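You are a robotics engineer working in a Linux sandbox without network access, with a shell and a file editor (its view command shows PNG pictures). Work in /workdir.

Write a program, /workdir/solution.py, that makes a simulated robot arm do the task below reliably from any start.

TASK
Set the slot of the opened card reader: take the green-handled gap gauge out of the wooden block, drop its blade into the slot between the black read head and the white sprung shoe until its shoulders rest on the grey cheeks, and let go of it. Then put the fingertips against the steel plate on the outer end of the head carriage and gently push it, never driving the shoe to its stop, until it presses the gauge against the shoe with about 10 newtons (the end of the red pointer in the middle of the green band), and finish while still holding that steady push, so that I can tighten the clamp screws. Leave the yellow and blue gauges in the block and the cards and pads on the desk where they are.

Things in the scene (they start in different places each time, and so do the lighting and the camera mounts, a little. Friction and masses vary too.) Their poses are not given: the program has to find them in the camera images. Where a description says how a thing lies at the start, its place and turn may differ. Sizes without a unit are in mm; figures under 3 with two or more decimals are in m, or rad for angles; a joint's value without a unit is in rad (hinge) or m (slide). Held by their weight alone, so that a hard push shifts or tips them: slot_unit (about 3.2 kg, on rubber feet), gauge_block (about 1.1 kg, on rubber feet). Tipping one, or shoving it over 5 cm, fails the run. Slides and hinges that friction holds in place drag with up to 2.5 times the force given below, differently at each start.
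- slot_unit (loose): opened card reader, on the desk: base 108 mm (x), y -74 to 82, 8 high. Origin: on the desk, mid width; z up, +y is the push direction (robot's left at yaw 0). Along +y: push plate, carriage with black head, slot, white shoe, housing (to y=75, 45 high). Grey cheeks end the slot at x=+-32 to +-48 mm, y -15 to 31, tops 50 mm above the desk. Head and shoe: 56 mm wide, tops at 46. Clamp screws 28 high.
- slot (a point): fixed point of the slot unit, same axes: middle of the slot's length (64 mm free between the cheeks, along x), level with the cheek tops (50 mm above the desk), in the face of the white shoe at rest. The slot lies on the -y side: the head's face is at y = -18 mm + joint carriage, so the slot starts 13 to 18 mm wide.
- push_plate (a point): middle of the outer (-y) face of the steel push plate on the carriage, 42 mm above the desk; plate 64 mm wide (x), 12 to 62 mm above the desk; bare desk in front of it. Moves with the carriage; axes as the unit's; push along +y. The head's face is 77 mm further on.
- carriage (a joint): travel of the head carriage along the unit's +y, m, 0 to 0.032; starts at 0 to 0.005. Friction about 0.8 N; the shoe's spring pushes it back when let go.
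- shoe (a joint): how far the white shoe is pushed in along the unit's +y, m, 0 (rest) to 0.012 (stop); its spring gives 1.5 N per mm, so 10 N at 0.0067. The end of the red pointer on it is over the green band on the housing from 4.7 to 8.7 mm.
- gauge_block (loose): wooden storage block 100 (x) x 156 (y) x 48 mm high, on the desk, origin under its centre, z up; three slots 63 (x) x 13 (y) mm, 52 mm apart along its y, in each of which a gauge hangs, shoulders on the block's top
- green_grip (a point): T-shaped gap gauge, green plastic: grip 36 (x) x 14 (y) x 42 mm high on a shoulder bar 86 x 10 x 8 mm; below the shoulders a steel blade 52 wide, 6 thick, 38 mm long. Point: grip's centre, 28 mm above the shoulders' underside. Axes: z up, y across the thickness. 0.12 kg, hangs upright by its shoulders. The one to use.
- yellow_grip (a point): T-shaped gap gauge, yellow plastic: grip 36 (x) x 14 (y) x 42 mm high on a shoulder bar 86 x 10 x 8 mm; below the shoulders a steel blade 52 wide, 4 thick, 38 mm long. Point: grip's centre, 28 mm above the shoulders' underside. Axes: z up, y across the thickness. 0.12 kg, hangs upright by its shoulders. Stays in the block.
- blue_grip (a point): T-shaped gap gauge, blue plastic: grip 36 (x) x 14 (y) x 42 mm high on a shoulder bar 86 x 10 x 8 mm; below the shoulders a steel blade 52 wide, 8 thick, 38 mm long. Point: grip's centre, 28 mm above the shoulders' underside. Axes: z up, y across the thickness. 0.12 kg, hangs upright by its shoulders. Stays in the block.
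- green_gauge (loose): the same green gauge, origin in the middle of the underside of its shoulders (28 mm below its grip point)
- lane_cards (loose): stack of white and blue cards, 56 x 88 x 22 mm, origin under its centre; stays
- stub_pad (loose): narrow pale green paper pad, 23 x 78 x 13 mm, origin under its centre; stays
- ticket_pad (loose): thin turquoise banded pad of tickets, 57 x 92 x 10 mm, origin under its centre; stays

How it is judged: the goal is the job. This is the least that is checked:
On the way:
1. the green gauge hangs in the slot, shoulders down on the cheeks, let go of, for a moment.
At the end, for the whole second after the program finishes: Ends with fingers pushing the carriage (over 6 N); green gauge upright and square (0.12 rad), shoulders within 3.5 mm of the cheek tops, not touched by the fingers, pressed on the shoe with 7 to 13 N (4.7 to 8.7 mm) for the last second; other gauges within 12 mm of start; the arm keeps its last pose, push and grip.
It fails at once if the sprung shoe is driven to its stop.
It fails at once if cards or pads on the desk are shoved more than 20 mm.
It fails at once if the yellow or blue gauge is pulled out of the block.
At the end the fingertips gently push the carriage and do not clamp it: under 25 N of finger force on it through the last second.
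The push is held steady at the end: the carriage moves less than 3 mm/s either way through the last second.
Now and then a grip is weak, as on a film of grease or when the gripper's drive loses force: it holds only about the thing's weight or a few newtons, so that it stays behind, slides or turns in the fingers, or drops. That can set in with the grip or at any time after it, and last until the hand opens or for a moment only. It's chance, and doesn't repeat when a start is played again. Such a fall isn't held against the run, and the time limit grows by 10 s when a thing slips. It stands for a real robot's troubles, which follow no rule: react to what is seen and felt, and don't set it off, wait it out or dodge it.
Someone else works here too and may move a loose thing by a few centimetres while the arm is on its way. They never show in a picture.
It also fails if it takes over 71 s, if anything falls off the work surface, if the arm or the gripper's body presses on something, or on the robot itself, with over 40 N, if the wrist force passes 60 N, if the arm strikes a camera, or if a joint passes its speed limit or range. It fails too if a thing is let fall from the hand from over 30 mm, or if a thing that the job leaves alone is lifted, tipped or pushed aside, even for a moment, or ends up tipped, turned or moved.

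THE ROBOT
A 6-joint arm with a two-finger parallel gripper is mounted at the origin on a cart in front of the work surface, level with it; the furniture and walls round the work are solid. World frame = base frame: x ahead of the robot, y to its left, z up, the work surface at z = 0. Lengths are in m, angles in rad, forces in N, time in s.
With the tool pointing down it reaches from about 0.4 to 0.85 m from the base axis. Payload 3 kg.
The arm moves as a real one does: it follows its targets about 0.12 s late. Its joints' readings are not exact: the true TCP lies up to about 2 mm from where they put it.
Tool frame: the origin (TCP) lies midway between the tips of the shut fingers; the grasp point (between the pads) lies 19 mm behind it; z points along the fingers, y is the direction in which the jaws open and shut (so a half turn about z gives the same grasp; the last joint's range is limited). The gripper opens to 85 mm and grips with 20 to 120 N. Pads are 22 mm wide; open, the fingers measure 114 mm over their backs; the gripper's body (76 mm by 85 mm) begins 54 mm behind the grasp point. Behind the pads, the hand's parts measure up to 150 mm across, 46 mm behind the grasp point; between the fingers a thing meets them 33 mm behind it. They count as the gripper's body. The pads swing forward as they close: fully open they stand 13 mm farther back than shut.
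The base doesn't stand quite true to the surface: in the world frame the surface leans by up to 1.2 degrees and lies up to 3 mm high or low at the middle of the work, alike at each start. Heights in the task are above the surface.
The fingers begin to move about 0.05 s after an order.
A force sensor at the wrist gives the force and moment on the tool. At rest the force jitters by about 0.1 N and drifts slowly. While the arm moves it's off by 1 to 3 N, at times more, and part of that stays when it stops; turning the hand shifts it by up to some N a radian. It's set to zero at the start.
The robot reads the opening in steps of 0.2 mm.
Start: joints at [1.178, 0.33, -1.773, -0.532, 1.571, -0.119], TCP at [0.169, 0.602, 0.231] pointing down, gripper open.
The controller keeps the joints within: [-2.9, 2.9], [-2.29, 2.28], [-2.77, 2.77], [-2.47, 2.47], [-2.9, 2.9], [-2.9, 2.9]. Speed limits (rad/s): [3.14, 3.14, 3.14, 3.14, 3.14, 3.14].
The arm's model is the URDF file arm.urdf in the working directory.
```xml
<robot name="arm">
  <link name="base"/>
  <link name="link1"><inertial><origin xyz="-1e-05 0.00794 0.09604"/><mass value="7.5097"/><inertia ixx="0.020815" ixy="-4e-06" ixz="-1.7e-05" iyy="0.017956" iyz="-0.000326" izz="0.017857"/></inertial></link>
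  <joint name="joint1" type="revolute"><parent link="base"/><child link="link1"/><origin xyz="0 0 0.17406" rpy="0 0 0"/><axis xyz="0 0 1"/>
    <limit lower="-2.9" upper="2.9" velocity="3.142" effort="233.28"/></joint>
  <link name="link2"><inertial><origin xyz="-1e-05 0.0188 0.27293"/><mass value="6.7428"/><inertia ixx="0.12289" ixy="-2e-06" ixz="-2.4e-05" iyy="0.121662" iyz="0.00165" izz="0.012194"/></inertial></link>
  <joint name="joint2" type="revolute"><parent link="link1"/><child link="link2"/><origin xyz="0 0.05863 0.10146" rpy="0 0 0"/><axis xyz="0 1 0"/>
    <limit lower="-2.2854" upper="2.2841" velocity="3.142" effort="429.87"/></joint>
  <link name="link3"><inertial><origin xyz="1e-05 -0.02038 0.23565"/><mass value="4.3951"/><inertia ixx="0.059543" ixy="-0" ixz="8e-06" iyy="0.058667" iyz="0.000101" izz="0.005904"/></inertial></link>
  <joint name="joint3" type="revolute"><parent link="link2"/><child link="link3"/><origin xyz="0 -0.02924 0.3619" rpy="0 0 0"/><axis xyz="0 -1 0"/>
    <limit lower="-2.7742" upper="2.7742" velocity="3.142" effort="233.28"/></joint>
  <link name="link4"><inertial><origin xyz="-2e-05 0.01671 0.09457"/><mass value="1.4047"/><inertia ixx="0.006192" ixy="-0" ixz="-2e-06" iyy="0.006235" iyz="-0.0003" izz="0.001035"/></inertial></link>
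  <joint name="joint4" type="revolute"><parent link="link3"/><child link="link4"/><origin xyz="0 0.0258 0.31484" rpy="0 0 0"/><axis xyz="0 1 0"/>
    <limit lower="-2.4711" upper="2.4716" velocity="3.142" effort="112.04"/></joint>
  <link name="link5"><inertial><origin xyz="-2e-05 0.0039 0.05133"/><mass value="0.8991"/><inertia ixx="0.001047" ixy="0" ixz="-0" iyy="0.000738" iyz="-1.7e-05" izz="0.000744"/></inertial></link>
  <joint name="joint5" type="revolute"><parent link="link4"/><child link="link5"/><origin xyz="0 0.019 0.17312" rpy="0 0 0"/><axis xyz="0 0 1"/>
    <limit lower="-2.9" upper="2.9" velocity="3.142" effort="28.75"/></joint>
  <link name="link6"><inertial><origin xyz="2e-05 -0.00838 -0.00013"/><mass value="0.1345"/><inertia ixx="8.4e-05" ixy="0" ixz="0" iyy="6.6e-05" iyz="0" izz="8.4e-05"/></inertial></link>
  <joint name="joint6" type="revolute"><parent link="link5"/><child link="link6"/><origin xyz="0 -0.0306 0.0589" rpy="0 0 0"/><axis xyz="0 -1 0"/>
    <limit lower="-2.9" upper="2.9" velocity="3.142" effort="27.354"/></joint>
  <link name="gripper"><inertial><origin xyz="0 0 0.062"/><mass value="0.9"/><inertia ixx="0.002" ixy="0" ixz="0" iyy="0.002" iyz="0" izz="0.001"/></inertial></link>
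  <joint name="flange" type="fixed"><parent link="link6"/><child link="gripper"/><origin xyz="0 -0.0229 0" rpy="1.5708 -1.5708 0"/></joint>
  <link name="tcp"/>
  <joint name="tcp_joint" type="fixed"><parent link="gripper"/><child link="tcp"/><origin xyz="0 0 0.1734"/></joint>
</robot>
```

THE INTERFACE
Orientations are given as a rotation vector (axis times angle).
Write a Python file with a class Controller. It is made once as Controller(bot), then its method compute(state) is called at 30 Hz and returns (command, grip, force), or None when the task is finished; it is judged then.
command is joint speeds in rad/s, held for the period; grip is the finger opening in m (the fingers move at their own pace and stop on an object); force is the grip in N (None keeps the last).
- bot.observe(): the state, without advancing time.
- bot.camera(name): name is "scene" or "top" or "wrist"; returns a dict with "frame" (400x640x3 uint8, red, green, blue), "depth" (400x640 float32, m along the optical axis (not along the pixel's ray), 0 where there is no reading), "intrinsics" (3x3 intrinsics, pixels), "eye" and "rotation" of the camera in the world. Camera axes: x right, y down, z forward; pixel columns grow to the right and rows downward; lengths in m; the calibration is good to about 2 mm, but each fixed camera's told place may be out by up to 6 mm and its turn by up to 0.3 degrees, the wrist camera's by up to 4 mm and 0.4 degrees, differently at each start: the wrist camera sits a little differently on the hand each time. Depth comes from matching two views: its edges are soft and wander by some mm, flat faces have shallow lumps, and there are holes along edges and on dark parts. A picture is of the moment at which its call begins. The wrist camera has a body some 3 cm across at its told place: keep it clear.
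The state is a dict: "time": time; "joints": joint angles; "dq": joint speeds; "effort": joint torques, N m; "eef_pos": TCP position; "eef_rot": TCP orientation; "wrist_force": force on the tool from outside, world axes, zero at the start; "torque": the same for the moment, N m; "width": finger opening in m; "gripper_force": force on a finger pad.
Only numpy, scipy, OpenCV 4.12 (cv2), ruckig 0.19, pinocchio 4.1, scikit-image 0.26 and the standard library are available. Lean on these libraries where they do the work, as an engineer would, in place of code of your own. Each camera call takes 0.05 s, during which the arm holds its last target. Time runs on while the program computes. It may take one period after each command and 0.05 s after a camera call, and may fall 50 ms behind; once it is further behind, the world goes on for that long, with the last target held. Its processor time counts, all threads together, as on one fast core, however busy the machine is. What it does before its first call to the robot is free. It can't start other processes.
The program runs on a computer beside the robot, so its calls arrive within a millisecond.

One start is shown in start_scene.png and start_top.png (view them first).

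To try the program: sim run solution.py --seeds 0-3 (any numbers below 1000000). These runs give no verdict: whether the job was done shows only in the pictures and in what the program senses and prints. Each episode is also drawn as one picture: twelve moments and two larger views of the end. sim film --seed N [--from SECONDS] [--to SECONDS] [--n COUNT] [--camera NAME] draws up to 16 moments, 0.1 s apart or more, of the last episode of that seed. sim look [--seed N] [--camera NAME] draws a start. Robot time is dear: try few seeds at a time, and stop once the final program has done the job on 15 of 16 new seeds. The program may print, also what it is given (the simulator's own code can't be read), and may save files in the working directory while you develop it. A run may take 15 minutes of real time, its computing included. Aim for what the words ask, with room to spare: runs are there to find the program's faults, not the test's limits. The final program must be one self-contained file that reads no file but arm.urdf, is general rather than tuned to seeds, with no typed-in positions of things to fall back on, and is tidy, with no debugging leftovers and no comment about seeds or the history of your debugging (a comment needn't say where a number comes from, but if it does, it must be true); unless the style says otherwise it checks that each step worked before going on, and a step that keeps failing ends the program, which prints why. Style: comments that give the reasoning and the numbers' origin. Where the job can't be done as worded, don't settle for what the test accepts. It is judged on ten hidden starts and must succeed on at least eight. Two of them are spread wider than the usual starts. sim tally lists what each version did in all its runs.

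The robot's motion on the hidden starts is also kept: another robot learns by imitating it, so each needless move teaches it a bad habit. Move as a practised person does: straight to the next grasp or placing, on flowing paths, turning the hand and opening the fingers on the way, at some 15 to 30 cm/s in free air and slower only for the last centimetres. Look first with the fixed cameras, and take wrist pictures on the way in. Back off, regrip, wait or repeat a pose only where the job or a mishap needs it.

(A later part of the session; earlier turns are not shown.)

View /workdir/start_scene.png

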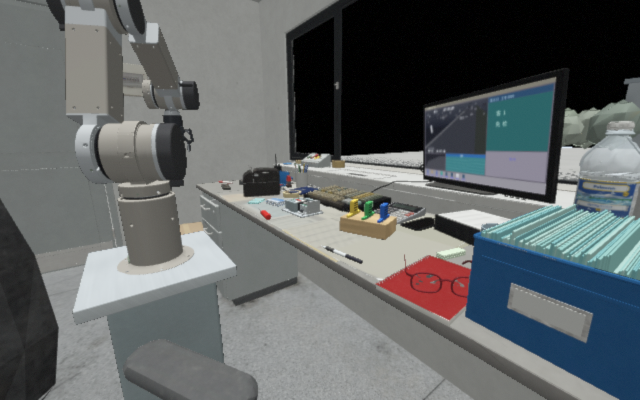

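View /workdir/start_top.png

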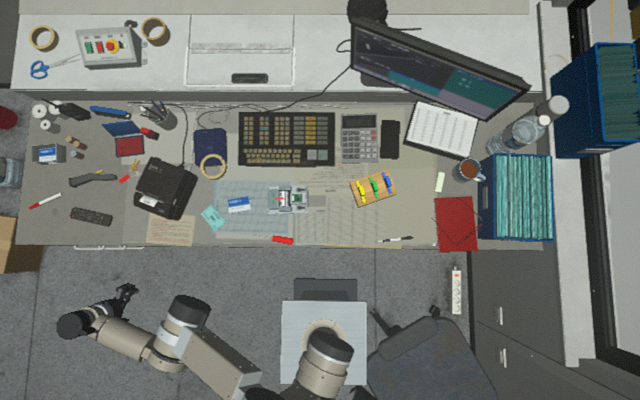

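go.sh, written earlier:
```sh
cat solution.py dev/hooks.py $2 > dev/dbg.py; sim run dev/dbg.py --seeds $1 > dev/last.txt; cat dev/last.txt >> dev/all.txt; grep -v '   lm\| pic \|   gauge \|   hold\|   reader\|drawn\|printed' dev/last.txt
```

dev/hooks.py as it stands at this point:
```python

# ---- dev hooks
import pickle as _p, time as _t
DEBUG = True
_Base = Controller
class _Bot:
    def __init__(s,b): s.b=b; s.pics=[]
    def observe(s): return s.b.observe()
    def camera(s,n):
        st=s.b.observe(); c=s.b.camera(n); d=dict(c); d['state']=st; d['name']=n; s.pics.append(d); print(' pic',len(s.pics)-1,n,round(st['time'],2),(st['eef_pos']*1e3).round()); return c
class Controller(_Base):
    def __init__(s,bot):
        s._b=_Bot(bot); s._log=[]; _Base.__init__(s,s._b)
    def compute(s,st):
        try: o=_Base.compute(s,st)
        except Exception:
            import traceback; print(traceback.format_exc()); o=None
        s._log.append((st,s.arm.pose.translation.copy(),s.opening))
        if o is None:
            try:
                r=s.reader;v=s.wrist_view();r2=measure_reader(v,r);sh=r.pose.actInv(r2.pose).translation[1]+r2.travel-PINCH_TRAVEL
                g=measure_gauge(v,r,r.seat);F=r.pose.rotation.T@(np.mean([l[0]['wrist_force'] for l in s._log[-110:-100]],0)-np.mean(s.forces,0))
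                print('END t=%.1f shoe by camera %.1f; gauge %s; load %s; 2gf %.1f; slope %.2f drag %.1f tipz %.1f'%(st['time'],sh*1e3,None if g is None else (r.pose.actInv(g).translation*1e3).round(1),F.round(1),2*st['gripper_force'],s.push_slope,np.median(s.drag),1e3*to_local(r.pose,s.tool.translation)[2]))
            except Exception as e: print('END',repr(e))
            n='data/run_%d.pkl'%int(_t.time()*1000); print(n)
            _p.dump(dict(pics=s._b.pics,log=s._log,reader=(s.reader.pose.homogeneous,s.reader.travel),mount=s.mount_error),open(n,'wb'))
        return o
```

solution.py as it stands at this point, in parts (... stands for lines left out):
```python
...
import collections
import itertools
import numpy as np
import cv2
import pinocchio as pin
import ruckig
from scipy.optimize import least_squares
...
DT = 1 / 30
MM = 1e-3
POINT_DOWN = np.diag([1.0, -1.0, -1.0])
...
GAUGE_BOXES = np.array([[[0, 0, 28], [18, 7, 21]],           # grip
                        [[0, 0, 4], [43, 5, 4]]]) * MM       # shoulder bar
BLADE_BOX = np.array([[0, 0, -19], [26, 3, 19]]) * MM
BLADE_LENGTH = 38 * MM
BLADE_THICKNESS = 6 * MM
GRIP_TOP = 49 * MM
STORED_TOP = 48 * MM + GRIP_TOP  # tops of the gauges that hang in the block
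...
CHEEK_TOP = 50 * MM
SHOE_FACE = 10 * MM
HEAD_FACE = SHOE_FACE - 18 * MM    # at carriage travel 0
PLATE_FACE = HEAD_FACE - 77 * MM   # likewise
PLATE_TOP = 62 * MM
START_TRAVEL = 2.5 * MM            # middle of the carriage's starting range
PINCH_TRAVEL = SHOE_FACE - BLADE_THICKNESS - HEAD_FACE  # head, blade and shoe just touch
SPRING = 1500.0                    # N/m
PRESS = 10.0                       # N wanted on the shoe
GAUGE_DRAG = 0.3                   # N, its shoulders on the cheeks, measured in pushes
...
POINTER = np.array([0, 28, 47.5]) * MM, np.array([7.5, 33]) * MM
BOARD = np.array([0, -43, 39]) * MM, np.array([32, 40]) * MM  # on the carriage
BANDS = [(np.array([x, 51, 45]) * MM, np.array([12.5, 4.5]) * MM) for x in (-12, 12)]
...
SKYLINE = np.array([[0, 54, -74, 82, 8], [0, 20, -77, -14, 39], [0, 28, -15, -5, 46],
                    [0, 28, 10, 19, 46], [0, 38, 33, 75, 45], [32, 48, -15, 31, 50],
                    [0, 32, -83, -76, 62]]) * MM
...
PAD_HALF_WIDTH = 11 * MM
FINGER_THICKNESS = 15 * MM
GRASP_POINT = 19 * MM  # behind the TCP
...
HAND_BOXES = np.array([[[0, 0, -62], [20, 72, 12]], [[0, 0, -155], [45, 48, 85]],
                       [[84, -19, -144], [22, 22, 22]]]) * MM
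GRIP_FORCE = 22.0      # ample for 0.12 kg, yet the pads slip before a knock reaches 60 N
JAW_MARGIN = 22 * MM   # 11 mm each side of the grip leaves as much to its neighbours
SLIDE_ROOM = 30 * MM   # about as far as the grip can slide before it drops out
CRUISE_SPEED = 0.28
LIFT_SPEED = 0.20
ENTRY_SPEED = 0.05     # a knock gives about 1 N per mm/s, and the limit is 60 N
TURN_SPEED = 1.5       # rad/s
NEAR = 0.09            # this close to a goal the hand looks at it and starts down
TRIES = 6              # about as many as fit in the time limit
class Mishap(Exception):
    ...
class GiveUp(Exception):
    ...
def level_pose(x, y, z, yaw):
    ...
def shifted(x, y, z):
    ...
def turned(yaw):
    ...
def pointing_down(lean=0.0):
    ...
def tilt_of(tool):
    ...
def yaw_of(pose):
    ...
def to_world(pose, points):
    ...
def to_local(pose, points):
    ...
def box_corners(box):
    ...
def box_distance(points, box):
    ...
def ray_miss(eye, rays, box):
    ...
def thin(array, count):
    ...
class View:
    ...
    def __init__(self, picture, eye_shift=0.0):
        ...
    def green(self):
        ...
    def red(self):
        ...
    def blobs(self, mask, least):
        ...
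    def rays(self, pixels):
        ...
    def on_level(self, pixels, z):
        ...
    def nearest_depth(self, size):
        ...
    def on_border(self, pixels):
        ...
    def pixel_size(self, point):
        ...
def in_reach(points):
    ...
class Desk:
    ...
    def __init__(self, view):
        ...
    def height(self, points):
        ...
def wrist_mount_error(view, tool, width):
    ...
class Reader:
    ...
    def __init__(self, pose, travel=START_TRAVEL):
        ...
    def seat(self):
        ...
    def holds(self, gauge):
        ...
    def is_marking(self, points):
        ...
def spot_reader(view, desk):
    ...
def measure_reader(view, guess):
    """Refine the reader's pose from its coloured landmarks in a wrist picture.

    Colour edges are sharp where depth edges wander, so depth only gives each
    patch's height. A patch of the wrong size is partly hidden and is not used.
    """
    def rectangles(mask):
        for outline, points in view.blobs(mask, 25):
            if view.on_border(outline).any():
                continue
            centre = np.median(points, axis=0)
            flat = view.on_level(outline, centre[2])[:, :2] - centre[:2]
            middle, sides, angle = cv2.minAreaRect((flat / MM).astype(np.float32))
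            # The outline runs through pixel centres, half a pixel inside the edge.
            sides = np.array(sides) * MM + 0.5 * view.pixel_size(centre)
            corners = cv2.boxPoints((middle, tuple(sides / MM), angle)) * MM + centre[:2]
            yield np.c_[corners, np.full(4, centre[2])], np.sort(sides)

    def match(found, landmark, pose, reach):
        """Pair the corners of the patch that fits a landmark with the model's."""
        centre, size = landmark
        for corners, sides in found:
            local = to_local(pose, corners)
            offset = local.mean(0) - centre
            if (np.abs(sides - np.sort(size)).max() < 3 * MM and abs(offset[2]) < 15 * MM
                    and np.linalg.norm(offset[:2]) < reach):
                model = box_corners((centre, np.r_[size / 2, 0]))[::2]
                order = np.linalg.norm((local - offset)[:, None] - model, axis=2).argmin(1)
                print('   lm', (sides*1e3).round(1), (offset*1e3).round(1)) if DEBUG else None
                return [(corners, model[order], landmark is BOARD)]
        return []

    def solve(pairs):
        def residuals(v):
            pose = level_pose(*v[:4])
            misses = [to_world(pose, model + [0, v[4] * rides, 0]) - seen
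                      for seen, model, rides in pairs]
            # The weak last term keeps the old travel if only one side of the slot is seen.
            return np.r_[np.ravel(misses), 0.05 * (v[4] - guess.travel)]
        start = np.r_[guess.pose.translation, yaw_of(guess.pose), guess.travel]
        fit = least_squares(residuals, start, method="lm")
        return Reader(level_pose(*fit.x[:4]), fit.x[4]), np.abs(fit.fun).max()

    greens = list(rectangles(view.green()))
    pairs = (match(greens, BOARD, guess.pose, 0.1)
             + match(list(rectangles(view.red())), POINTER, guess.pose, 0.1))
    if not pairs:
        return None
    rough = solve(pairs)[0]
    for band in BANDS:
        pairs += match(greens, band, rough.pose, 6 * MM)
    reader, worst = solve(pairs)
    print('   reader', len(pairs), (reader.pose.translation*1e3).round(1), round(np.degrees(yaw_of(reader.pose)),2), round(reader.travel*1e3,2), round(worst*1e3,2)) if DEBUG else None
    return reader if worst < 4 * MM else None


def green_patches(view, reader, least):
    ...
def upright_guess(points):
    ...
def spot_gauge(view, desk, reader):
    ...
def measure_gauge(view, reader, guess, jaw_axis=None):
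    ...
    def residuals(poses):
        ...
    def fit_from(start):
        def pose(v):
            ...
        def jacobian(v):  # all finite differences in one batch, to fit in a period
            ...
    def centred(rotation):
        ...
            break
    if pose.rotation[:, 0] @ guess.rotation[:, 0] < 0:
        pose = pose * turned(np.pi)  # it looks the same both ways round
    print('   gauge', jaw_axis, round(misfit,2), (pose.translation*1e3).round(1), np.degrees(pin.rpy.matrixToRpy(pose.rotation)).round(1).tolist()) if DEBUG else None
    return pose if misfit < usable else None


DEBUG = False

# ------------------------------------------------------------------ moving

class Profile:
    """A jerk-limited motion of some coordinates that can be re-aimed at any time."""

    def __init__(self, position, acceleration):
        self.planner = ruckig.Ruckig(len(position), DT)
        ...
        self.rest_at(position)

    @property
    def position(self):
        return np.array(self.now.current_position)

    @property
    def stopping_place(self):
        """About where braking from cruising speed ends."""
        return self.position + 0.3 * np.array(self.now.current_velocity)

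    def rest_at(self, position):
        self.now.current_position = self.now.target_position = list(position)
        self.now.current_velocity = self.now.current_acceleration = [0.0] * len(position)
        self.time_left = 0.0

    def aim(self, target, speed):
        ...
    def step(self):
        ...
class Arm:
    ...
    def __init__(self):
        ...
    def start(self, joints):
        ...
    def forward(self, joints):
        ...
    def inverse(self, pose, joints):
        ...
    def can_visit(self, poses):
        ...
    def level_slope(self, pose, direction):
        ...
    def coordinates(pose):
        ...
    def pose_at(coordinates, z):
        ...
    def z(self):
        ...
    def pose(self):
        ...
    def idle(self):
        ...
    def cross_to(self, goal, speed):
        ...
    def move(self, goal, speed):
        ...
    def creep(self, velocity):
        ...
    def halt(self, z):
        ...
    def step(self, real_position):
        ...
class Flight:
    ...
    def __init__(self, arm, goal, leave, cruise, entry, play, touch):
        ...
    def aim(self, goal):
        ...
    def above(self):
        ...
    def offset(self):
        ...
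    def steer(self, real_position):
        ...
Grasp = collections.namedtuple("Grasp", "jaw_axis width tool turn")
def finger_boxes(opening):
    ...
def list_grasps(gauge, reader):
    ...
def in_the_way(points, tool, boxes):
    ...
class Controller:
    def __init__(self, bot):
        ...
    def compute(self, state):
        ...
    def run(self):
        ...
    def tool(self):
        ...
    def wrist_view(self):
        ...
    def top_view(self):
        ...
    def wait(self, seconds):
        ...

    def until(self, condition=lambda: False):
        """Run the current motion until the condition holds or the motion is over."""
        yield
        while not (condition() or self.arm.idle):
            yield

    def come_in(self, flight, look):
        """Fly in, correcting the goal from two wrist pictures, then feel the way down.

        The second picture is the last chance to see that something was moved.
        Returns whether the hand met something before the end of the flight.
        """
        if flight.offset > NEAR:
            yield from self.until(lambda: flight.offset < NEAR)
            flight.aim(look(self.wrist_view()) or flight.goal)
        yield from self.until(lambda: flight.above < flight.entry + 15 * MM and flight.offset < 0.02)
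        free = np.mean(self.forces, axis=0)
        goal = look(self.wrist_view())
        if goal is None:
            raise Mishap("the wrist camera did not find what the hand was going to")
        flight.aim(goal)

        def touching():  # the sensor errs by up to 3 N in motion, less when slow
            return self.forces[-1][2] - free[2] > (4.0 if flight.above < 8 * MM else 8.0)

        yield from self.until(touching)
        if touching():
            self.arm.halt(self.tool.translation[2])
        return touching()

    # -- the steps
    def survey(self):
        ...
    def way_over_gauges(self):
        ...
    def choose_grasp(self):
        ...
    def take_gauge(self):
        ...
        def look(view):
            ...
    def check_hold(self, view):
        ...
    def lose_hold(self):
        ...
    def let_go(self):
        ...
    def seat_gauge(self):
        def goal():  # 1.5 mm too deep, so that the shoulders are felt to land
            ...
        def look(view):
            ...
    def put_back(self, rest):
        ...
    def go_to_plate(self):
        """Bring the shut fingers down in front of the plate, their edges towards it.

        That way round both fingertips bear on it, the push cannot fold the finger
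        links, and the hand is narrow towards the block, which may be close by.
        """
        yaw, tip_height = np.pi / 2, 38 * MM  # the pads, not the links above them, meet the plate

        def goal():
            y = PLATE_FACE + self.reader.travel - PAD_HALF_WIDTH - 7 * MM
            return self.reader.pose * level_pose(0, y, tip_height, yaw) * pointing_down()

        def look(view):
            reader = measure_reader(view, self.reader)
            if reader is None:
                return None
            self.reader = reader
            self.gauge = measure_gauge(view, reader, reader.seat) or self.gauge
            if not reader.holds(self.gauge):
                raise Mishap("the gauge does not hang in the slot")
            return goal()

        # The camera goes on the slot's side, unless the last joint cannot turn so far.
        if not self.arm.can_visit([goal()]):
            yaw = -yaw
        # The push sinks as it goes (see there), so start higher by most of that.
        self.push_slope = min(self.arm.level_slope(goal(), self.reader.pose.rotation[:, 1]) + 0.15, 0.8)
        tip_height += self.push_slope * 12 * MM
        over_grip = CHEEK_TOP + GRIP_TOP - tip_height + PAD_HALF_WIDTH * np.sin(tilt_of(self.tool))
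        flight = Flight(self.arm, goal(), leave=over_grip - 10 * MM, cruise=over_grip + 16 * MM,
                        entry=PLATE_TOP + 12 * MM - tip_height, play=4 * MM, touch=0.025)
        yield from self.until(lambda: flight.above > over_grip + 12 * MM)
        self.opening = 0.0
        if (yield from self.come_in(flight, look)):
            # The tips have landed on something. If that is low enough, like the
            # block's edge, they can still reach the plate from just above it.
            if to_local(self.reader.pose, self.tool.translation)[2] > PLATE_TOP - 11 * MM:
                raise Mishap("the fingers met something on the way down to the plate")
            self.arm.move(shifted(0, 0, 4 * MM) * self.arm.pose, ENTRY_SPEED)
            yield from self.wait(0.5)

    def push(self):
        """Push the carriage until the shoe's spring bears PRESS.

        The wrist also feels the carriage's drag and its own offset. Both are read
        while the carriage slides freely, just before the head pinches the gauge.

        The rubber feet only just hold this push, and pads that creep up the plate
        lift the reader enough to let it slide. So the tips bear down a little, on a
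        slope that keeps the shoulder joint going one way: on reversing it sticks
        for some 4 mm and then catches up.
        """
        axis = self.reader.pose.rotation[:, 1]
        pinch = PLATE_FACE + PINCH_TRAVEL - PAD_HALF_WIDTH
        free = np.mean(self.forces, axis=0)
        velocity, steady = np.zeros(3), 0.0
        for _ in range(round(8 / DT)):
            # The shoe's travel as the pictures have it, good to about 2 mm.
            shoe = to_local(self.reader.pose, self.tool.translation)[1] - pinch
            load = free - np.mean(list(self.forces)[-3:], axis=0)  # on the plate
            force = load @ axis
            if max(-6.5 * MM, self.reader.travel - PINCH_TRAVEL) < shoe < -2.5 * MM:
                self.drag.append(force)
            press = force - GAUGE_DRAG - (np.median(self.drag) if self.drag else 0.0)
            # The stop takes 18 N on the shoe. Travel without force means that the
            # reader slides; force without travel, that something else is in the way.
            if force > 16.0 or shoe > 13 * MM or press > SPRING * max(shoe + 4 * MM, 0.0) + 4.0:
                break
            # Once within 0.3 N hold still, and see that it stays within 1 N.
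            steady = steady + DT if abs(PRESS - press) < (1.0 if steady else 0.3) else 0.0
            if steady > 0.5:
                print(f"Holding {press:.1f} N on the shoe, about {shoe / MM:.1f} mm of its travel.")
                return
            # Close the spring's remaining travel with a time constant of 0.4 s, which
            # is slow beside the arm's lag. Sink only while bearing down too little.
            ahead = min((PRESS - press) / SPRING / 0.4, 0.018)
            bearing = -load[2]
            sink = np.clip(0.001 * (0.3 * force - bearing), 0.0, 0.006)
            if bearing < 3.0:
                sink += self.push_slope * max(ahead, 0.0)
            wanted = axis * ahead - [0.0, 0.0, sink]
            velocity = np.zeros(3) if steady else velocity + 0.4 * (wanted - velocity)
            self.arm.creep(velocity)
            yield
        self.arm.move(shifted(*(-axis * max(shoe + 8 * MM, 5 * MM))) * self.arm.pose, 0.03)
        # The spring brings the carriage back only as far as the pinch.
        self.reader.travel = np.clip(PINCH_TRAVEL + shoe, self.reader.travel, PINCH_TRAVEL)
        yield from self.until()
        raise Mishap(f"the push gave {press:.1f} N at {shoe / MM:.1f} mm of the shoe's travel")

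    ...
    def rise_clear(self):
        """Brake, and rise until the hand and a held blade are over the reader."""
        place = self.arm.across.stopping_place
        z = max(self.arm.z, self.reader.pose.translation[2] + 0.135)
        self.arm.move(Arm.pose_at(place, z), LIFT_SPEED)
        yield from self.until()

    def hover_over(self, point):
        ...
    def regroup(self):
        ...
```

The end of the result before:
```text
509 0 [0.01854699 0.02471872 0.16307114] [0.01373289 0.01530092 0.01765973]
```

```bash
cd /workdir; python3 - <<'E'
import re
s=open('solution.py').read()
def rep(a,b):
    global s
    assert s.count(a)==1,(a,s.count(a));s=s.replace(a,b)
s=''.join(l for l in s.splitlines(True) if 'if DEBUG else None' not in l)
rep("DEBUG = False\n\n","")
rep('''        # The camera goes on the slot's side, unless the last joint cannot turn so far.
        if not self.arm.can_visit([goal()]):
            yaw = -yaw
''','''        # The camera goes on the slot's side; a little askew if the last joint cannot turn so far.
        for yaw in np.pi / 2 + np.array([0.0, -0.35, 0.35]):
            if self.arm.can_visit([goal()]):
                break
        else:
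            raise GiveUp("the arm cannot reach the push plate")
''')
rep("yaw, tip_height = np.pi / 2, 38 * MM ","tip_height = 38 * MM ")
rep("def come_in(self, flight, look):","def come_in(self, flight, look, short=-np.inf):")
rep('''        Returns whether the hand met something before the end of the flight.
''','''        Ends `short` of the goal if the next move is to flow on from there.
        Returns whether the hand met something on the way.
''')
rep("yield from self.until(touching)","yield from self.until(lambda: touching() or flight.above < short)")
rep('''        if (yield from self.come_in(flight, look)):
            # The tips''','''        if (yield from self.come_in(flight, look, short=3 * MM)):
            # The tips''')
rep("velocity, steady = np.zeros(3), 0.0","velocity, steady = np.array([0.0, 0.0, self.arm.height.velocity[0]]), 0.0")
rep('''    @property
    def stopping_place(self):
        """About where braking from cruising speed ends."""
        return self.position + 0.3 * np.array(self.now.current_velocity)''','''    @property
    def velocity(self):
        return np.array(self.now.current_velocity)''')
rep("place = self.arm.across.stopping_place","place = self.arm.across.position + 0.3 * self.arm.across.velocity  # about where braking ends")
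open('solution.py','w').write(s)
h=open('dev/hooks.py').read()
h=h.replace("DEBUG = True\n","""_mg,_mr=measure_gauge,measure_reader
def measure_gauge(v,r,g,j=None):
    p=_mg(v,r,g,j);print('   gauge',j,None if p is None else ((p.translation*1e3).round(1),np.degrees(pin.rpy.matrixToRpy(p.rotation)).round(1).tolist()));return p
def measure_reader(v,g):
    p=_mr(v,g);print('   reader',None if p is None else ((p.pose.translation*1e3).round(1),round(np.degrees(yaw_of(p.pose)),1),round(p.travel*1e3,1)));return p
""")
h=h.replace("print('END t=%.1f","print('END cross',s.gauges_to_cross,'t=%.1f")
open('dev/hooks.py','w').write(h)
E
bash dev/go.sh 15-24; sed -n '/^class Flight/,$p' solution.py
```

```text
seed 15: ran (16.73 s)
  peaks (forces smoothed over 0.04 s; joint_speed as a share of its limit): {'wrist_N': 16.91, 'joint_speed': 0.53}
    Holding 10.4 N on the shoe, about 7.5 mm of its travel.
    END cross 0.08670150424113829 t=15.4 shoe by camera 8.3; gauge [ 1.9 14.3 49.9]; load [  2.2  11.9 -11.2]; 2gf 12.3; slope 0.15 drag 1.6 tipz 38.1
    data/run_1799220171128.pkl
seed 16: ran (17.22 s, 0.05 s of it while the program computed)
  peaks (forces smoothed over 0.04 s; joint_speed as a share of its limit): {'wrist_N': 15.78, 'joint_speed': 0.54}; upsets: ['slot_unit was moved 20 mm at 2.0 s']
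    Holding 10.1 N on the shoe, about 5.9 mm of its travel.
    END cross 0.0873478638712106 t=15.9 shoe by camera 7.0; gauge [ 1.1 12.7 50.4]; load [ 6.8 11.7 -7. ]; 2gf 11.7; slope 0.15 drag 1.3 tipz 37.6
    data/run_1799220166159.pkl
seed 17: ran (16.08 s, 0.12 s of it while the program computed)
  peaks (forces smoothed over 0.04 s; joint_speed as a share of its limit): {'wrist_N': 15.44, 'joint_speed': 0.54}
    Holding 9.8 N on the shoe, about 5.2 mm of its travel.
    END cross 0.0 t=14.6 shoe by camera 6.7; gauge [ 0.8 12.5 50.6]; load [ 4.3 12.8 -8.3]; 2gf 12.2; slope 0.17 drag 1.8 tipz 38.0
    data/run_1799220164626.pkl
seed 18: ran (16.66 s, 0.06 s of it while the program computed)
  peaks (forces smoothed over 0.04 s; joint_speed as a share of its limit): {'wrist_N': 15.77, 'joint_speed': 0.54}; upsets: ['slot_unit was moved 35 mm at 2.5 s']
    Holding 9.9 N on the shoe, about 6.1 mm of its travel.
    END cross 0.08908551648414138 t=15.3 shoe by camera 7.4; gauge [ 1.8 13.  50.3]; load [ 8.3 12.9 -5.1]; 2gf 12.2; slope 0.15 drag 1.9 tipz 37.6
    data/run_1799220170672.pkl
seed 19: ran (17.22 s, 0.05 s of it while the program computed)
  peaks (forces smoothed over 0.04 s; joint_speed as a share of its limit): {'wrist_N': 15.35, 'joint_speed': 0.54}
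    Holding 10.0 N on the shoe, about 6.4 mm of its travel.
    END cross 0.0 t=15.9 shoe by camera 7.5; gauge [ 2.6 13.  49.8]; load [ 7.8 11.6 -6.1]; 2gf 11.7; slope 0.15 drag 1.6 tipz 37.6
    data/run_1799220208292.pkl
seed 20: ran (16.32 s, 0.08 s of it while the program computed)
  peaks (forces smoothed over 0.04 s; joint_speed as a share of its limit): {'wrist_N': 13.77, 'joint_speed': 0.54}; upsets: ['slot_unit was moved 26 mm at 2.2 s']
    Holding 10.1 N on the shoe, about 6.0 mm of its travel.
    END cross 0.0 t=14.9 shoe by camera 6.9; gauge [ 0.8 12.9 50. ]; load [ 0.3 11.6 -6.8]; 2gf 11.7; slope 0.16 drag 1.2 tipz 39.0
    data/run_1799220202861.pkl
seed 21: ran (16.57 s)
  peaks (forces smoothed over 0.04 s; joint_speed as a share of its limit): {'wrist_N': 15.73, 'joint_speed': 0.53}
    Holding 9.9 N on the shoe, about 5.9 mm of its travel.
    END cross 0.0 t=15.2 shoe by camera 6.9; gauge [ 0.9 12.7 50.4]; load [ 4.1 12.7 -8.7]; 2gf 12.5; slope 0.19 drag 2.3 tipz 37.8
    data/run_1799220207673.pkl
seed 22: ran (15.77 s)
  peaks (forces smoothed over 0.04 s; joint_speed as a share of its limit): {'wrist_N': 17.66, 'joint_speed': 0.53}
    Holding 10.0 N on the shoe, about 5.1 mm of its travel.
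    END cross 0.0 t=14.4 shoe by camera 6.4; gauge [ 0.1 12.3 50.6]; load [  4.9  12.9 -10.9]; 2gf 12.8; slope 0.20 drag 2.0 tipz 38.1
    data/run_1799220207351.pkl
seed 23: ran (16.17 s)
  peaks (forces smoothed over 0.04 s; joint_speed as a share of its limit): {'wrist_N': 18.05, 'joint_speed': 0.52}; upsets: ['slot_unit was moved 27 mm at 1.7 s']
    Holding 10.1 N on the shoe, about 6.4 mm of its travel.
    END cross 0.0 t=14.8 shoe by camera 7.4; gauge [ 0.1 13.3 50.2]; load [  4.5  12.3 -11.7]; 2gf 12.8; slope 0.15 drag 2.3 tipz 37.8
    data/run_1799220237316.pkl
seed 24: ran (17.27 s)
  peaks (forces smoothed over 0.04 s; joint_speed as a share of its limit): {'wrist_N': 16.38, 'joint_speed': 0.53}; upsets: ['slot_unit was moved 35 mm at 7.7 s']
    Holding 10.0 N on the shoe, about 5.2 mm of its travel.
    END cross 0.14027839636475337 t=15.9 shoe by camera 6.5; gauge [ 1.4 12.6 50.3]; load [ 7.7 12.6 -7.2]; 2gf 12.1; slope 0.15 drag 1.5 tipz 38.4
    data/run_1799220242815.pkl
10 run
class Flight:
    """Up, over and down to a goal that may be corrected on the way.

    Heights count from the goal: crossing starts at `leave`, runs at `cruise` and
    is over by `entry`. Below that the hand goes on once it is really within `play`
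    of the line, and slows down to arrive at the speed `touch`.
    """

    def __init__(self, arm, goal, leave, cruise, entry, play, touch):
        self.arm, self.entry, self.play, self.touch = arm, entry, play, touch
        self.aim(goal)
        hop = self.offset < 0.03  # nothing but the goal's own surroundings to clear
        self.leave, self.cruise = (entry - 5 * MM, entry) if hop else (leave, cruise)
        self.has_left = False
        arm.flight = self

    def aim(self, goal):
        self.goal, self.is_aimed = goal, False

    @property
    def above(self):
        return self.arm.z - self.goal.translation[2]

    @property
    def offset(self):
        """Level distance still to go, a turn counted by its sweep 5 cm out."""
        error = self.arm.coordinates(self.goal) - self.arm.across.position
        return np.linalg.norm(error[:2]) + 0.05 * np.linalg.norm(error[2:])

    def steer(self, real_position):
        arm, above, lined_up = self.arm, self.above, self.offset < self.play
        self.has_left = self.has_left or lined_up or above >= self.leave
        if self.has_left and not self.is_aimed:
            arm.cross_to(self.goal, CRUISE_SPEED)
            self.is_aimed = True
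        left = arm.across.time_left
        sink = min(LIFT_SPEED, ENTRY_SPEED + 2.0 * max(above - self.entry, 0.0),
                   self.touch + 2.5 * max(above, 0.0))
        # Joint friction leaves the real hand some mm aside for a moment after a crossing.
        aside = np.linalg.norm((real_position - self.goal.translation)[:2])
        if aside > self.play and above > self.entry - 15 * MM:
            sink = np.clip(6.0 * (above - self.entry + 11 * MM), 0.002, sink)
        if lined_up or (self.has_left and self.offset < NEAR and left < 0.8):
            # Glide so as to reach the entry height as the crossing ends; its last
            # 0.15 s cover only 2 mm.
            self.cruise = np.clip(above, self.entry, self.cruise)
            level = 0.0 if lined_up or above > self.entry else self.entry
            speed = sink if lined_up else min(max((above - self.entry) / max(left - 0.15, DT), 0.005), sink)
        elif above < self.cruise:
            level, speed = self.cruise, LIFT_SPEED
        else:  # lose height evenly along the way
            level, speed = self.cruise, np.clip((above - self.cruise) / max(left - 0.8, DT), 0.01, 0.1)
        arm.height.aim([self.goal.translation[2] + level], [speed])


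# ------------------------------------------------------------------ grasping

# The gauge's axis that the pads clamp, its size that way, the tool's pose in the
# gauge's frame, and which way round (0 or pi) the gauge goes into the slot.
Grasp = collections.namedtuple("Grasp", "jaw_axis width tool turn")


def finger_boxes(opening):
    middle, half = (opening + FINGER_THICKNESS) / 2, FINGER_THICKNESS / 2
    return np.array([[[0, side * middle, -26 * MM], [PAD_HALF_WIDTH + MM, half, 24 * MM]]
                     for side in (-1, 1)])


def list_grasps(gauge, reader):
    """Ways to take the gauge and seat it, the most upright first.

    A hanging gauge is taken from straight above, across its thickness. One that
    lies flat is taken across its width with the hand leaning towards the blade,
    so that the hand leans the other way once the gauge is upright.
    """
    corners = np.vstack([box_corners(box) for box in (*GAUGE_BOXES, BLADE_BOX)])
    ground = to_world(gauge, corners)[:, 2].min()
    options = []
    # Heights of the grasp point that keep the pads off the shoulder bar.
    for jaw_axis, height, yaw in ((1, 31 * MM, 0.0), (0, 34 * MM, np.pi / 2)):
        width = 2 * GAUGE_BOXES[0, 1, jaw_axis]
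        tips = box_corners((np.zeros(3), np.array([PAD_HALF_WIDTH, (width + JAW_MARGIN) / 2, 0])))
        for flip, lean in itertools.product((0, np.pi), np.radians(np.arange(-60, 61, 15))):
            tool = level_pose(0, 0, height, yaw + flip) * pointing_down(lean) * shifted(0, 0, GRASP_POINT)
            tilt = tilt_of(gauge * tool)
            if tilt > 0.9:
                continue
            # Draw back until the fingertips clear what the gauge rests on.
            lack = ground + 2 * MM - to_world(gauge * tool, tips)[:, 2].min()
            tool = tool * shifted(0, 0, -max(0.0, lack) / np.cos(tilt))
            x, y, take_yaw, _, _ = Arm.coordinates(gauge * tool)
            for turn in (0, np.pi):
                seat_yaw = Arm.coordinates(reader.seat * turned(turn) * tool)[2]
                twist = abs(take_yaw - np.arctan2(y, x)) + abs(seat_yaw - take_yaw)
                cost = tilt ** 2 + lean ** 2 + 0.1 * twist + (0.4 if jaw_axis == 0 else 0.0)
                options.append((cost, Grasp(jaw_axis, width, tool, turn)))
    return [grasp for _, grasp in sorted(options, key=lambda option: option[0])]


def in_the_way(points, tool, boxes):
    """How many points the boxes meet as the tool comes straight down to this pose."""
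    points = points[np.linalg.norm(points - tool.translation, axis=1) < 0.3]
    hit = np.zeros(len(points), bool)
    for rise in np.arange(0, 90, 15) * MM:
        local = to_local(shifted(0, 0, rise) * tool, points)
        for middle, half in boxes:
            hit |= (np.abs(local - middle) < half).all(1)
    return hit.sum()


# ------------------------------------------------------------------ the job

class Controller:
    def __init__(self, bot):
        self.bot = bot
        self.arm = Arm()
        self.opening = 0.085
        self.mount_error = np.zeros(3)
        self.forces = collections.deque(maxlen=6)
        self.hold = None         # the gauge's pose in the tool frame, while it is held
        self.close_view = None   # the wrist picture in which a stray gauge was found
        self.drag = []           # push forces read while the carriage slid freely
        self.job = self.run()

    def compute(self, state):
        self.state = state
        self.forces.append(np.asarray(state["wrist_force"], float))
        try:
            if self.hold is not None and state["width"] < self.grasp.width - 4 * MM:
                self.lose_hold()
                self.job.throw(Mishap("the gauge slipped out of the fingers"))
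            else:
                next(self.job)
        except StopIteration:
            return None
        except GiveUp as reason:
            print(f"Stopped: {reason}.")
            return None
        return self.arm.step(self.tool.translation), self.opening, GRIP_FORCE

    def run(self):
        self.survey()
        trouble = None
        for _ in range(TRIES):
            try:
                if trouble:
                    yield from self.regroup()
                if self.hold is None and not self.reader.holds(self.gauge):
                    yield from self.take_gauge()
                if self.hold is not None:
                    yield from self.seat_gauge()
                yield from self.go_to_plate()
                yield from self.push()
                return
            except Mishap as mishap:
                trouble = str(mishap)
                print(f"At {self.state['time']:.1f} s {trouble}.")
        yield from self.rise_clear()
        raise GiveUp(f"{TRIES} tries failed, the last because {trouble}")

    # -- senses and waiting

    @property
    def tool(self):
        return pin.SE3(pin.exp3(np.asarray(self.state["eef_rot"], float)),
                       np.asarray(self.state["eef_pos"], float))

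    def wrist_view(self):
        """A wrist picture; self.tool is then the pose that belongs to it."""
        self.state = self.bot.observe()
        return View(self.bot.camera("wrist"), -self.tool.rotation @ self.mount_error)

    def top_view(self):
        return View(self.bot.camera("top"))

    def wait(self, seconds):
        for _ in range(round(seconds / DT)):
            yield

    def until(self, condition=lambda: False):
        """Run the current motion until the condition holds or the motion is over."""
        yield
        while not (condition() or self.arm.idle):
            yield

    def come_in(self, flight, look, short=-np.inf):
        """Fly in, correcting the goal from two wrist pictures, then feel the way down.

        The second picture is the last chance to see that something was moved.
        Ends `short` of the goal if the next move is to flow on from there.
        Returns whether the hand met something on the way.
        """
        if flight.offset > NEAR:
            yield from self.until(lambda: flight.offset < NEAR)
            flight.aim(look(self.wrist_view()) or flight.goal)
        yield from self.until(lambda: flight.above < flight.entry + 15 * MM and flight.offset < 0.02)
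        free = np.mean(self.forces, axis=0)
        goal = look(self.wrist_view())
        if goal is None:
            raise Mishap("the wrist camera did not find what the hand was going to")
        flight.aim(goal)

        def touching():  # the sensor errs by up to 3 N in motion, less when slow
            return self.forces[-1][2] - free[2] > (4.0 if flight.above < 8 * MM else 8.0)

        yield from self.until(lambda: touching() or flight.above < short)
        if touching():
            self.arm.halt(self.tool.translation[2])
        return touching()

    # -- the steps

    def survey(self):
        """Find everything from above, and calibrate the wrist camera on the open pads."""
        self.arm.start(self.state["joints"])
        self.home = self.arm.pose
        top = self.top_view()
        self.mount_error = wrist_mount_error(self.wrist_view(), self.tool, self.state["width"])
        self.desk = Desk(top)
        self.reader = spot_reader(top, self.desk)
        if self.reader is None:
            raise GiveUp("the top camera does not show the card reader")
        self.gauge = spot_gauge(top, self.desk, self.reader)
        if self.gauge is None:
            raise GiveUp("the top camera does not show the green gauge")
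        points = top.points[top.valid & in_reach(top.points)]
        self.tall_things = points[self.desk.height(points) > 25 * MM]
        self.gauges_to_cross = self.way_over_gauges()

    def way_over_gauges(self):
        """How far from the gauge the way to the slot runs over other gauges; 0 if it does not."""
        way = self.reader.seat.translation - self.gauge.translation
        grips = self.tall_things[self.desk.height(self.tall_things) > STORED_TOP - 20 * MM]
        along, aside, _ = to_local(level_pose(*self.gauge.translation, np.arctan2(way[1], way[0])), grips).T
        # Beyond the green grip itself, and within the block's length.
        along = along[(along > 0.025) & (along < 0.15) & (np.abs(aside) < 0.09)]
        return along.max() + 0.03 if len(along) > 3 else 0.0

    def choose_grasp(self):
        grasps = list_grasps(self.gauge, self.reader)
        if self.close_view is None:
            return grasps[0]  # it hangs in the block, which leaves room for the fingers
        # Obstacles: what the wrist camera saw beyond the fingers, less the gauge
        # itself and the smeared depth behind edges.
        view = self.close_view
        solid = view.valid & (view.depth > 0.17) & (view.depth - view.nearest_depth(7) < 6 * MM)
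        points = view.points[::2, ::2][solid[::2, ::2]]
        points = points[np.linalg.norm(points - self.gauge.translation, axis=1) < 0.2]
        local = to_local(self.gauge, points)
        points = points[np.min([box_distance(local, box) for box in (*GAUGE_BOXES, BLADE_BOX)], 0) > 3 * MM]
        for grasp in grasps:
            take = self.gauge * grasp.tool
            seat = self.reader.seat * turned(grasp.turn) * grasp.tool
            if not self.arm.can_visit([take, shifted(0, 0, 0.1) * seat, seat]):
                continue
            boxes = np.vstack([finger_boxes(grasp.width + JAW_MARGIN), HAND_BOXES])
            hits = (in_the_way(points, take, boxes) + in_the_way(self.tall_things, take, HAND_BOXES)
                    + in_the_way(self.tall_things, seat, HAND_BOXES))
            if hits < 10:  # a few are noise
                return grasp
        raise GiveUp("the gauge lies where the fingers cannot get round its grip")

    def take_gauge(self):
        grasp = self.grasp = self.choose_grasp()
        self.opening = grasp.width + JAW_MARGIN
        planned_up = self.gauge.rotation[2]

        def look(view):
            gauge = measure_gauge(view, self.reader, self.gauge)
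            if gauge is None:
                # A leaning hand can hide a gauge that was measured a moment ago.
                return self.gauge * grasp.tool if self.close_view else None
            self.gauge = gauge
            if gauge.rotation[2] @ planned_up < np.cos(0.3):
                raise Mishap("the gauge has tipped")
            return gauge * grasp.tool

        # At the entry height the fingertips are 15 mm above the grips.
        flight = Flight(self.arm, self.gauge * grasp.tool, leave=0.05, cruise=0.12, entry=0.052,
                        play=6 * MM, touch=0.025)
        if (yield from self.come_in(flight, look)) and flight.above > 4 * MM:
            raise Mishap("the fingers met something on the way down to the gauge")

        self.opening = 0.0
        for _ in range(round(0.6 / DT)):
            yield
            if self.state["gripper_force"] > 0.8 * GRIP_FORCE:
                break
        if abs(self.state["width"] - grasp.width) > 3 * MM:
            self.lose_hold()
            raise Mishap("the fingers did not close on the grip")
        self.hold = grasp.tool.inverse()
        self.check_hold(self.wrist_view())

    def check_hold(self, view):
        """Measure how the gauge sits in the fingers, since it may have slid or turned."""
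        gauge = measure_gauge(view, self.reader, self.tool * self.hold, self.grasp.jaw_axis)
        grip = None if gauge is None else to_local(self.tool, to_world(gauge, GAUGE_BOXES[0, 0]))
        if grip is None or np.linalg.norm(grip) > 0.04:
            raise Mishap("the gauge is not seen between the fingers")
        self.gauge, self.hold = gauge, self.tool.actInv(gauge)

    def lose_hold(self):
        self.hold = None
        self.opening = self.grasp.width + JAW_MARGIN

    def let_go(self):
        self.lose_hold()
        for _ in range(round(0.6 / DT)):
            yield
            if self.state["width"] > self.grasp.width + JAW_MARGIN / 3:
                return
        raise GiveUp("the fingers do not open")

    def seat_gauge(self):
        def goal():  # 1.5 mm too deep, so that the shoulders are felt to land
            return self.reader.seat * level_pose(0, 0, -1.5 * MM, self.grasp.turn) * self.hold.inverse()

        def look(view):
            reader = measure_reader(view, self.reader)
            self.reader = reader or self.reader
            self.check_hold(view)
            return reader and goal()

        # The blade's tip is 12 mm over the cheeks at the entry height, and as far over
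        # the block. It crosses no higher than it must, since a fall from higher bounces
        # further, but high enough to clear things even if it slides down in the fingers.
        rest, first_hold, start = self.gauge, self.hold, self.arm.pose.translation
        uphill = np.clip(rest.translation[2] - self.reader.seat.translation[2], 0, 0.01)
        entry = BLADE_LENGTH + 12 * MM
        low, high = (top - CHEEK_TOP + BLADE_LENGTH + SLIDE_ROOM + uphill for top in (PLATE_TOP, STORED_TOP))
        high_for = self.gauges_to_cross
        # A gauge taken lying down needs more room, to swing upright.
        leave = entry + uphill + 0.04 * (1 - rest.rotation[2, 2]) + (10 * MM if high_for else 0.0)
        flight = Flight(self.arm, goal(), leave, high if high_for else low, entry, play=2.5 * MM, touch=0.008)

        if flight.above < 0.02:
            # While the blade is still in the block, a slipping grip is cheap to renew.
            yield from self.until(lambda: self.arm.z > start[2] + 35 * MM)
            self.check_hold(self.wrist_view())
            slip = first_hold.actInv(self.hold)
            if np.linalg.norm(slip.translation) > 4 * MM or self.state["gripper_force"] < GRIP_FORCE / 2:
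                yield from self.put_back(rest)
                raise Mishap("the grip was weak, so the gauge was put back")

        if high_for and flight.offset > NEAR:
            yield from self.until(lambda: flight.offset < NEAR or
                                  np.linalg.norm((self.tool.translation - start)[:2]) > high_for)
            flight.cruise = low
        yield from self.come_in(flight, look)
        yield from self.wait(0.1)  # the real arm is still that far behind
        self.check_hold(self.wrist_view())
        if not self.reader.holds(self.gauge):
            raise Mishap("the blade did not go into the slot")
        yield from self.let_go()

    def put_back(self, rest):
        """Lower a slipping gauge to where it rested, and open the fingers."""
        self.arm.halt(self.tool.translation[2] + 10 * MM)  # braking gently would draw the blade out
        yield from self.wait(0.25)
        self.check_hold(self.wrist_view())  # it will have slid further meanwhile
        free = np.mean(self.forces, axis=0)
        self.arm.move(rest * self.hold.inverse(), 0.025)
        yield from self.until(lambda: self.forces[-1][2] - free[2] > 4.0)
        self.arm.halt(self.tool.translation[2])
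        self.gauge = rest
        yield from self.let_go()

    def go_to_plate(self):
        """Bring the shut fingers down in front of the plate, their edges towards it.

        That way round both fingertips bear on it, the push cannot fold the finger
        links, and the hand is narrow towards the block, which may be close by.
        """
        tip_height = 38 * MM  # the pads, not the links above them, meet the plate

        def goal():
            y = PLATE_FACE + self.reader.travel - PAD_HALF_WIDTH - 7 * MM
            return self.reader.pose * level_pose(0, y, tip_height, yaw) * pointing_down()

        def look(view):
            reader = measure_reader(view, self.reader)
            if reader is None:
                return None
            self.reader = reader
            self.gauge = measure_gauge(view, reader, reader.seat) or self.gauge
            if not reader.holds(self.gauge):
                raise Mishap("the gauge does not hang in the slot")
            return goal()

        # The camera goes on the slot's side; a little askew if the last joint cannot turn so far.
        for yaw in np.pi / 2 + np.array([0.0, -0.35, 0.35]):
            if self.arm.can_visit([goal()]):
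                break
        else:
            raise GiveUp("the arm cannot reach the push plate")
        # The push sinks as it goes (see there), so start higher by most of that.
        self.push_slope = min(self.arm.level_slope(goal(), self.reader.pose.rotation[:, 1]) + 0.15, 0.8)
        tip_height += self.push_slope * 12 * MM
        over_grip = CHEEK_TOP + GRIP_TOP - tip_height + PAD_HALF_WIDTH * np.sin(tilt_of(self.tool))
        flight = Flight(self.arm, goal(), leave=over_grip - 10 * MM, cruise=over_grip + 16 * MM,
                        entry=PLATE_TOP + 12 * MM - tip_height, play=4 * MM, touch=0.025)
        yield from self.until(lambda: flight.above > over_grip + 12 * MM)
        self.opening = 0.0
        if (yield from self.come_in(flight, look, short=3 * MM)):
            # The tips have landed on something. If that is low enough, like the
            # block's edge, they can still reach the plate from just above it.
            if to_local(self.reader.pose, self.tool.translation)[2] > PLATE_TOP - 11 * MM:
                raise Mishap("the fingers met something on the way down to the plate")
            self.arm.move(shifted(0, 0, 4 * MM) * self.arm.pose, ENTRY_SPEED)
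            yield from self.wait(0.5)

    def push(self):
        """Push the carriage until the shoe's spring bears PRESS.

        The wrist also feels the carriage's drag and its own offset. Both are read
        while the carriage slides freely, just before the head pinches the gauge.

        The rubber feet only just hold this push, and pads that creep up the plate
        lift the reader enough to let it slide. So the tips bear down a little, on a
        slope that keeps the shoulder joint going one way: on reversing it sticks
        for some 4 mm and then catches up.
        """
        axis = self.reader.pose.rotation[:, 1]
        pinch = PLATE_FACE + PINCH_TRAVEL - PAD_HALF_WIDTH
        free = np.mean(self.forces, axis=0)
        velocity, steady = np.array([0.0, 0.0, self.arm.height.velocity[0]]), 0.0
        for _ in range(round(8 / DT)):
            # The shoe's travel as the pictures have it, good to about 2 mm.
            shoe = to_local(self.reader.pose, self.tool.translation)[1] - pinch
            load = free - np.mean(list(self.forces)[-3:], axis=0)  # on the plate
            force = load @ axis
            if max(-6.5 * MM, self.reader.travel - PINCH_TRAVEL) < shoe < -2.5 * MM:
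                self.drag.append(force)
            press = force - GAUGE_DRAG - (np.median(self.drag) if self.drag else 0.0)
            # The stop takes 18 N on the shoe. Travel without force means that the
            # reader slides; force without travel, that something else is in the way.
            if force > 16.0 or shoe > 13 * MM or press > SPRING * max(shoe + 4 * MM, 0.0) + 4.0:
                break
            # Once within 0.3 N hold still, and see that it stays within 1 N.
            steady = steady + DT if abs(PRESS - press) < (1.0 if steady else 0.3) else 0.0
            if steady > 0.5:
                print(f"Holding {press:.1f} N on the shoe, about {shoe / MM:.1f} mm of its travel.")
                return
            # Close the spring's remaining travel with a time constant of 0.4 s, which
            # is slow beside the arm's lag. Sink only while bearing down too little.
            ahead = min((PRESS - press) / SPRING / 0.4, 0.018)
            bearing = -load[2]
            sink = np.clip(0.001 * (0.3 * force - bearing), 0.0, 0.006)
            if bearing < 3.0:
                sink += self.push_slope * max(ahead, 0.0)
            wanted = axis * ahead - [0.0, 0.0, sink]
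            velocity = np.zeros(3) if steady else velocity + 0.4 * (wanted - velocity)
            self.arm.creep(velocity)
            yield
        self.arm.move(shifted(*(-axis * max(shoe + 8 * MM, 5 * MM))) * self.arm.pose, 0.03)
        # The spring brings the carriage back only as far as the pinch.
        self.reader.travel = np.clip(PINCH_TRAVEL + shoe, self.reader.travel, PINCH_TRAVEL)
        yield from self.until()
        raise Mishap(f"the push gave {press:.1f} N at {shoe / MM:.1f} mm of the shoe's travel")

    # -- after a mishap

    def rise_clear(self):
        """Brake, and rise until the hand and a held blade are over the reader."""
        place = self.arm.across.position + 0.3 * self.arm.across.velocity  # about where braking ends
        z = max(self.arm.z, self.reader.pose.translation[2] + 0.135)
        self.arm.move(Arm.pose_at(place, z), LIFT_SPEED)
        yield from self.until()

    def hover_over(self, point):
        """Hold the hand upright 18 cm up, from where the camera sees some 20 cm round."""
        z = self.reader.pose.translation[2] + 0.18
        self.arm.move(level_pose(point[0], point[1], z, 0.0) * pointing_down(), CRUISE_SPEED)
        yield from self.until()

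    def regroup(self):
        """Get clear, and find the reader and the gauge again."""
        yield from self.rise_clear()
        yield from self.wait(0.3)  # a fallen gauge has to come to rest
        view = self.wrist_view()
        self.reader = (measure_reader(view, self.reader)
                       or spot_reader(self.top_view(), self.desk) or self.reader)
        if self.hold is not None:
            try:
                return self.check_hold(view)
            except Mishap:
                raise GiveUp("the fingers hold something that does not look like the gauge")
        gauge = measure_gauge(view, self.reader, self.gauge)
        if gauge is None:
            rough = spot_gauge(self.top_view(), self.desk, self.reader)
            if rough is None:  # the arm may be hiding it
                self.arm.move(self.home, CRUISE_SPEED)
                yield from self.until()
                rough = spot_gauge(self.top_view(), self.desk, self.reader)
            if rough is None:
                raise GiveUp("no camera shows the green gauge")
            yield from self.hover_over(rough.translation)
            view = self.wrist_view()
            gauge = measure_gauge(view, self.reader, rough)
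            if gauge is None:
                raise Mishap("the wrist camera could not make out the gauge")
        self.gauge, self.close_view = gauge, view
        self.gauges_to_cross = np.inf  # from wherever it lies, carry it high all the way
```

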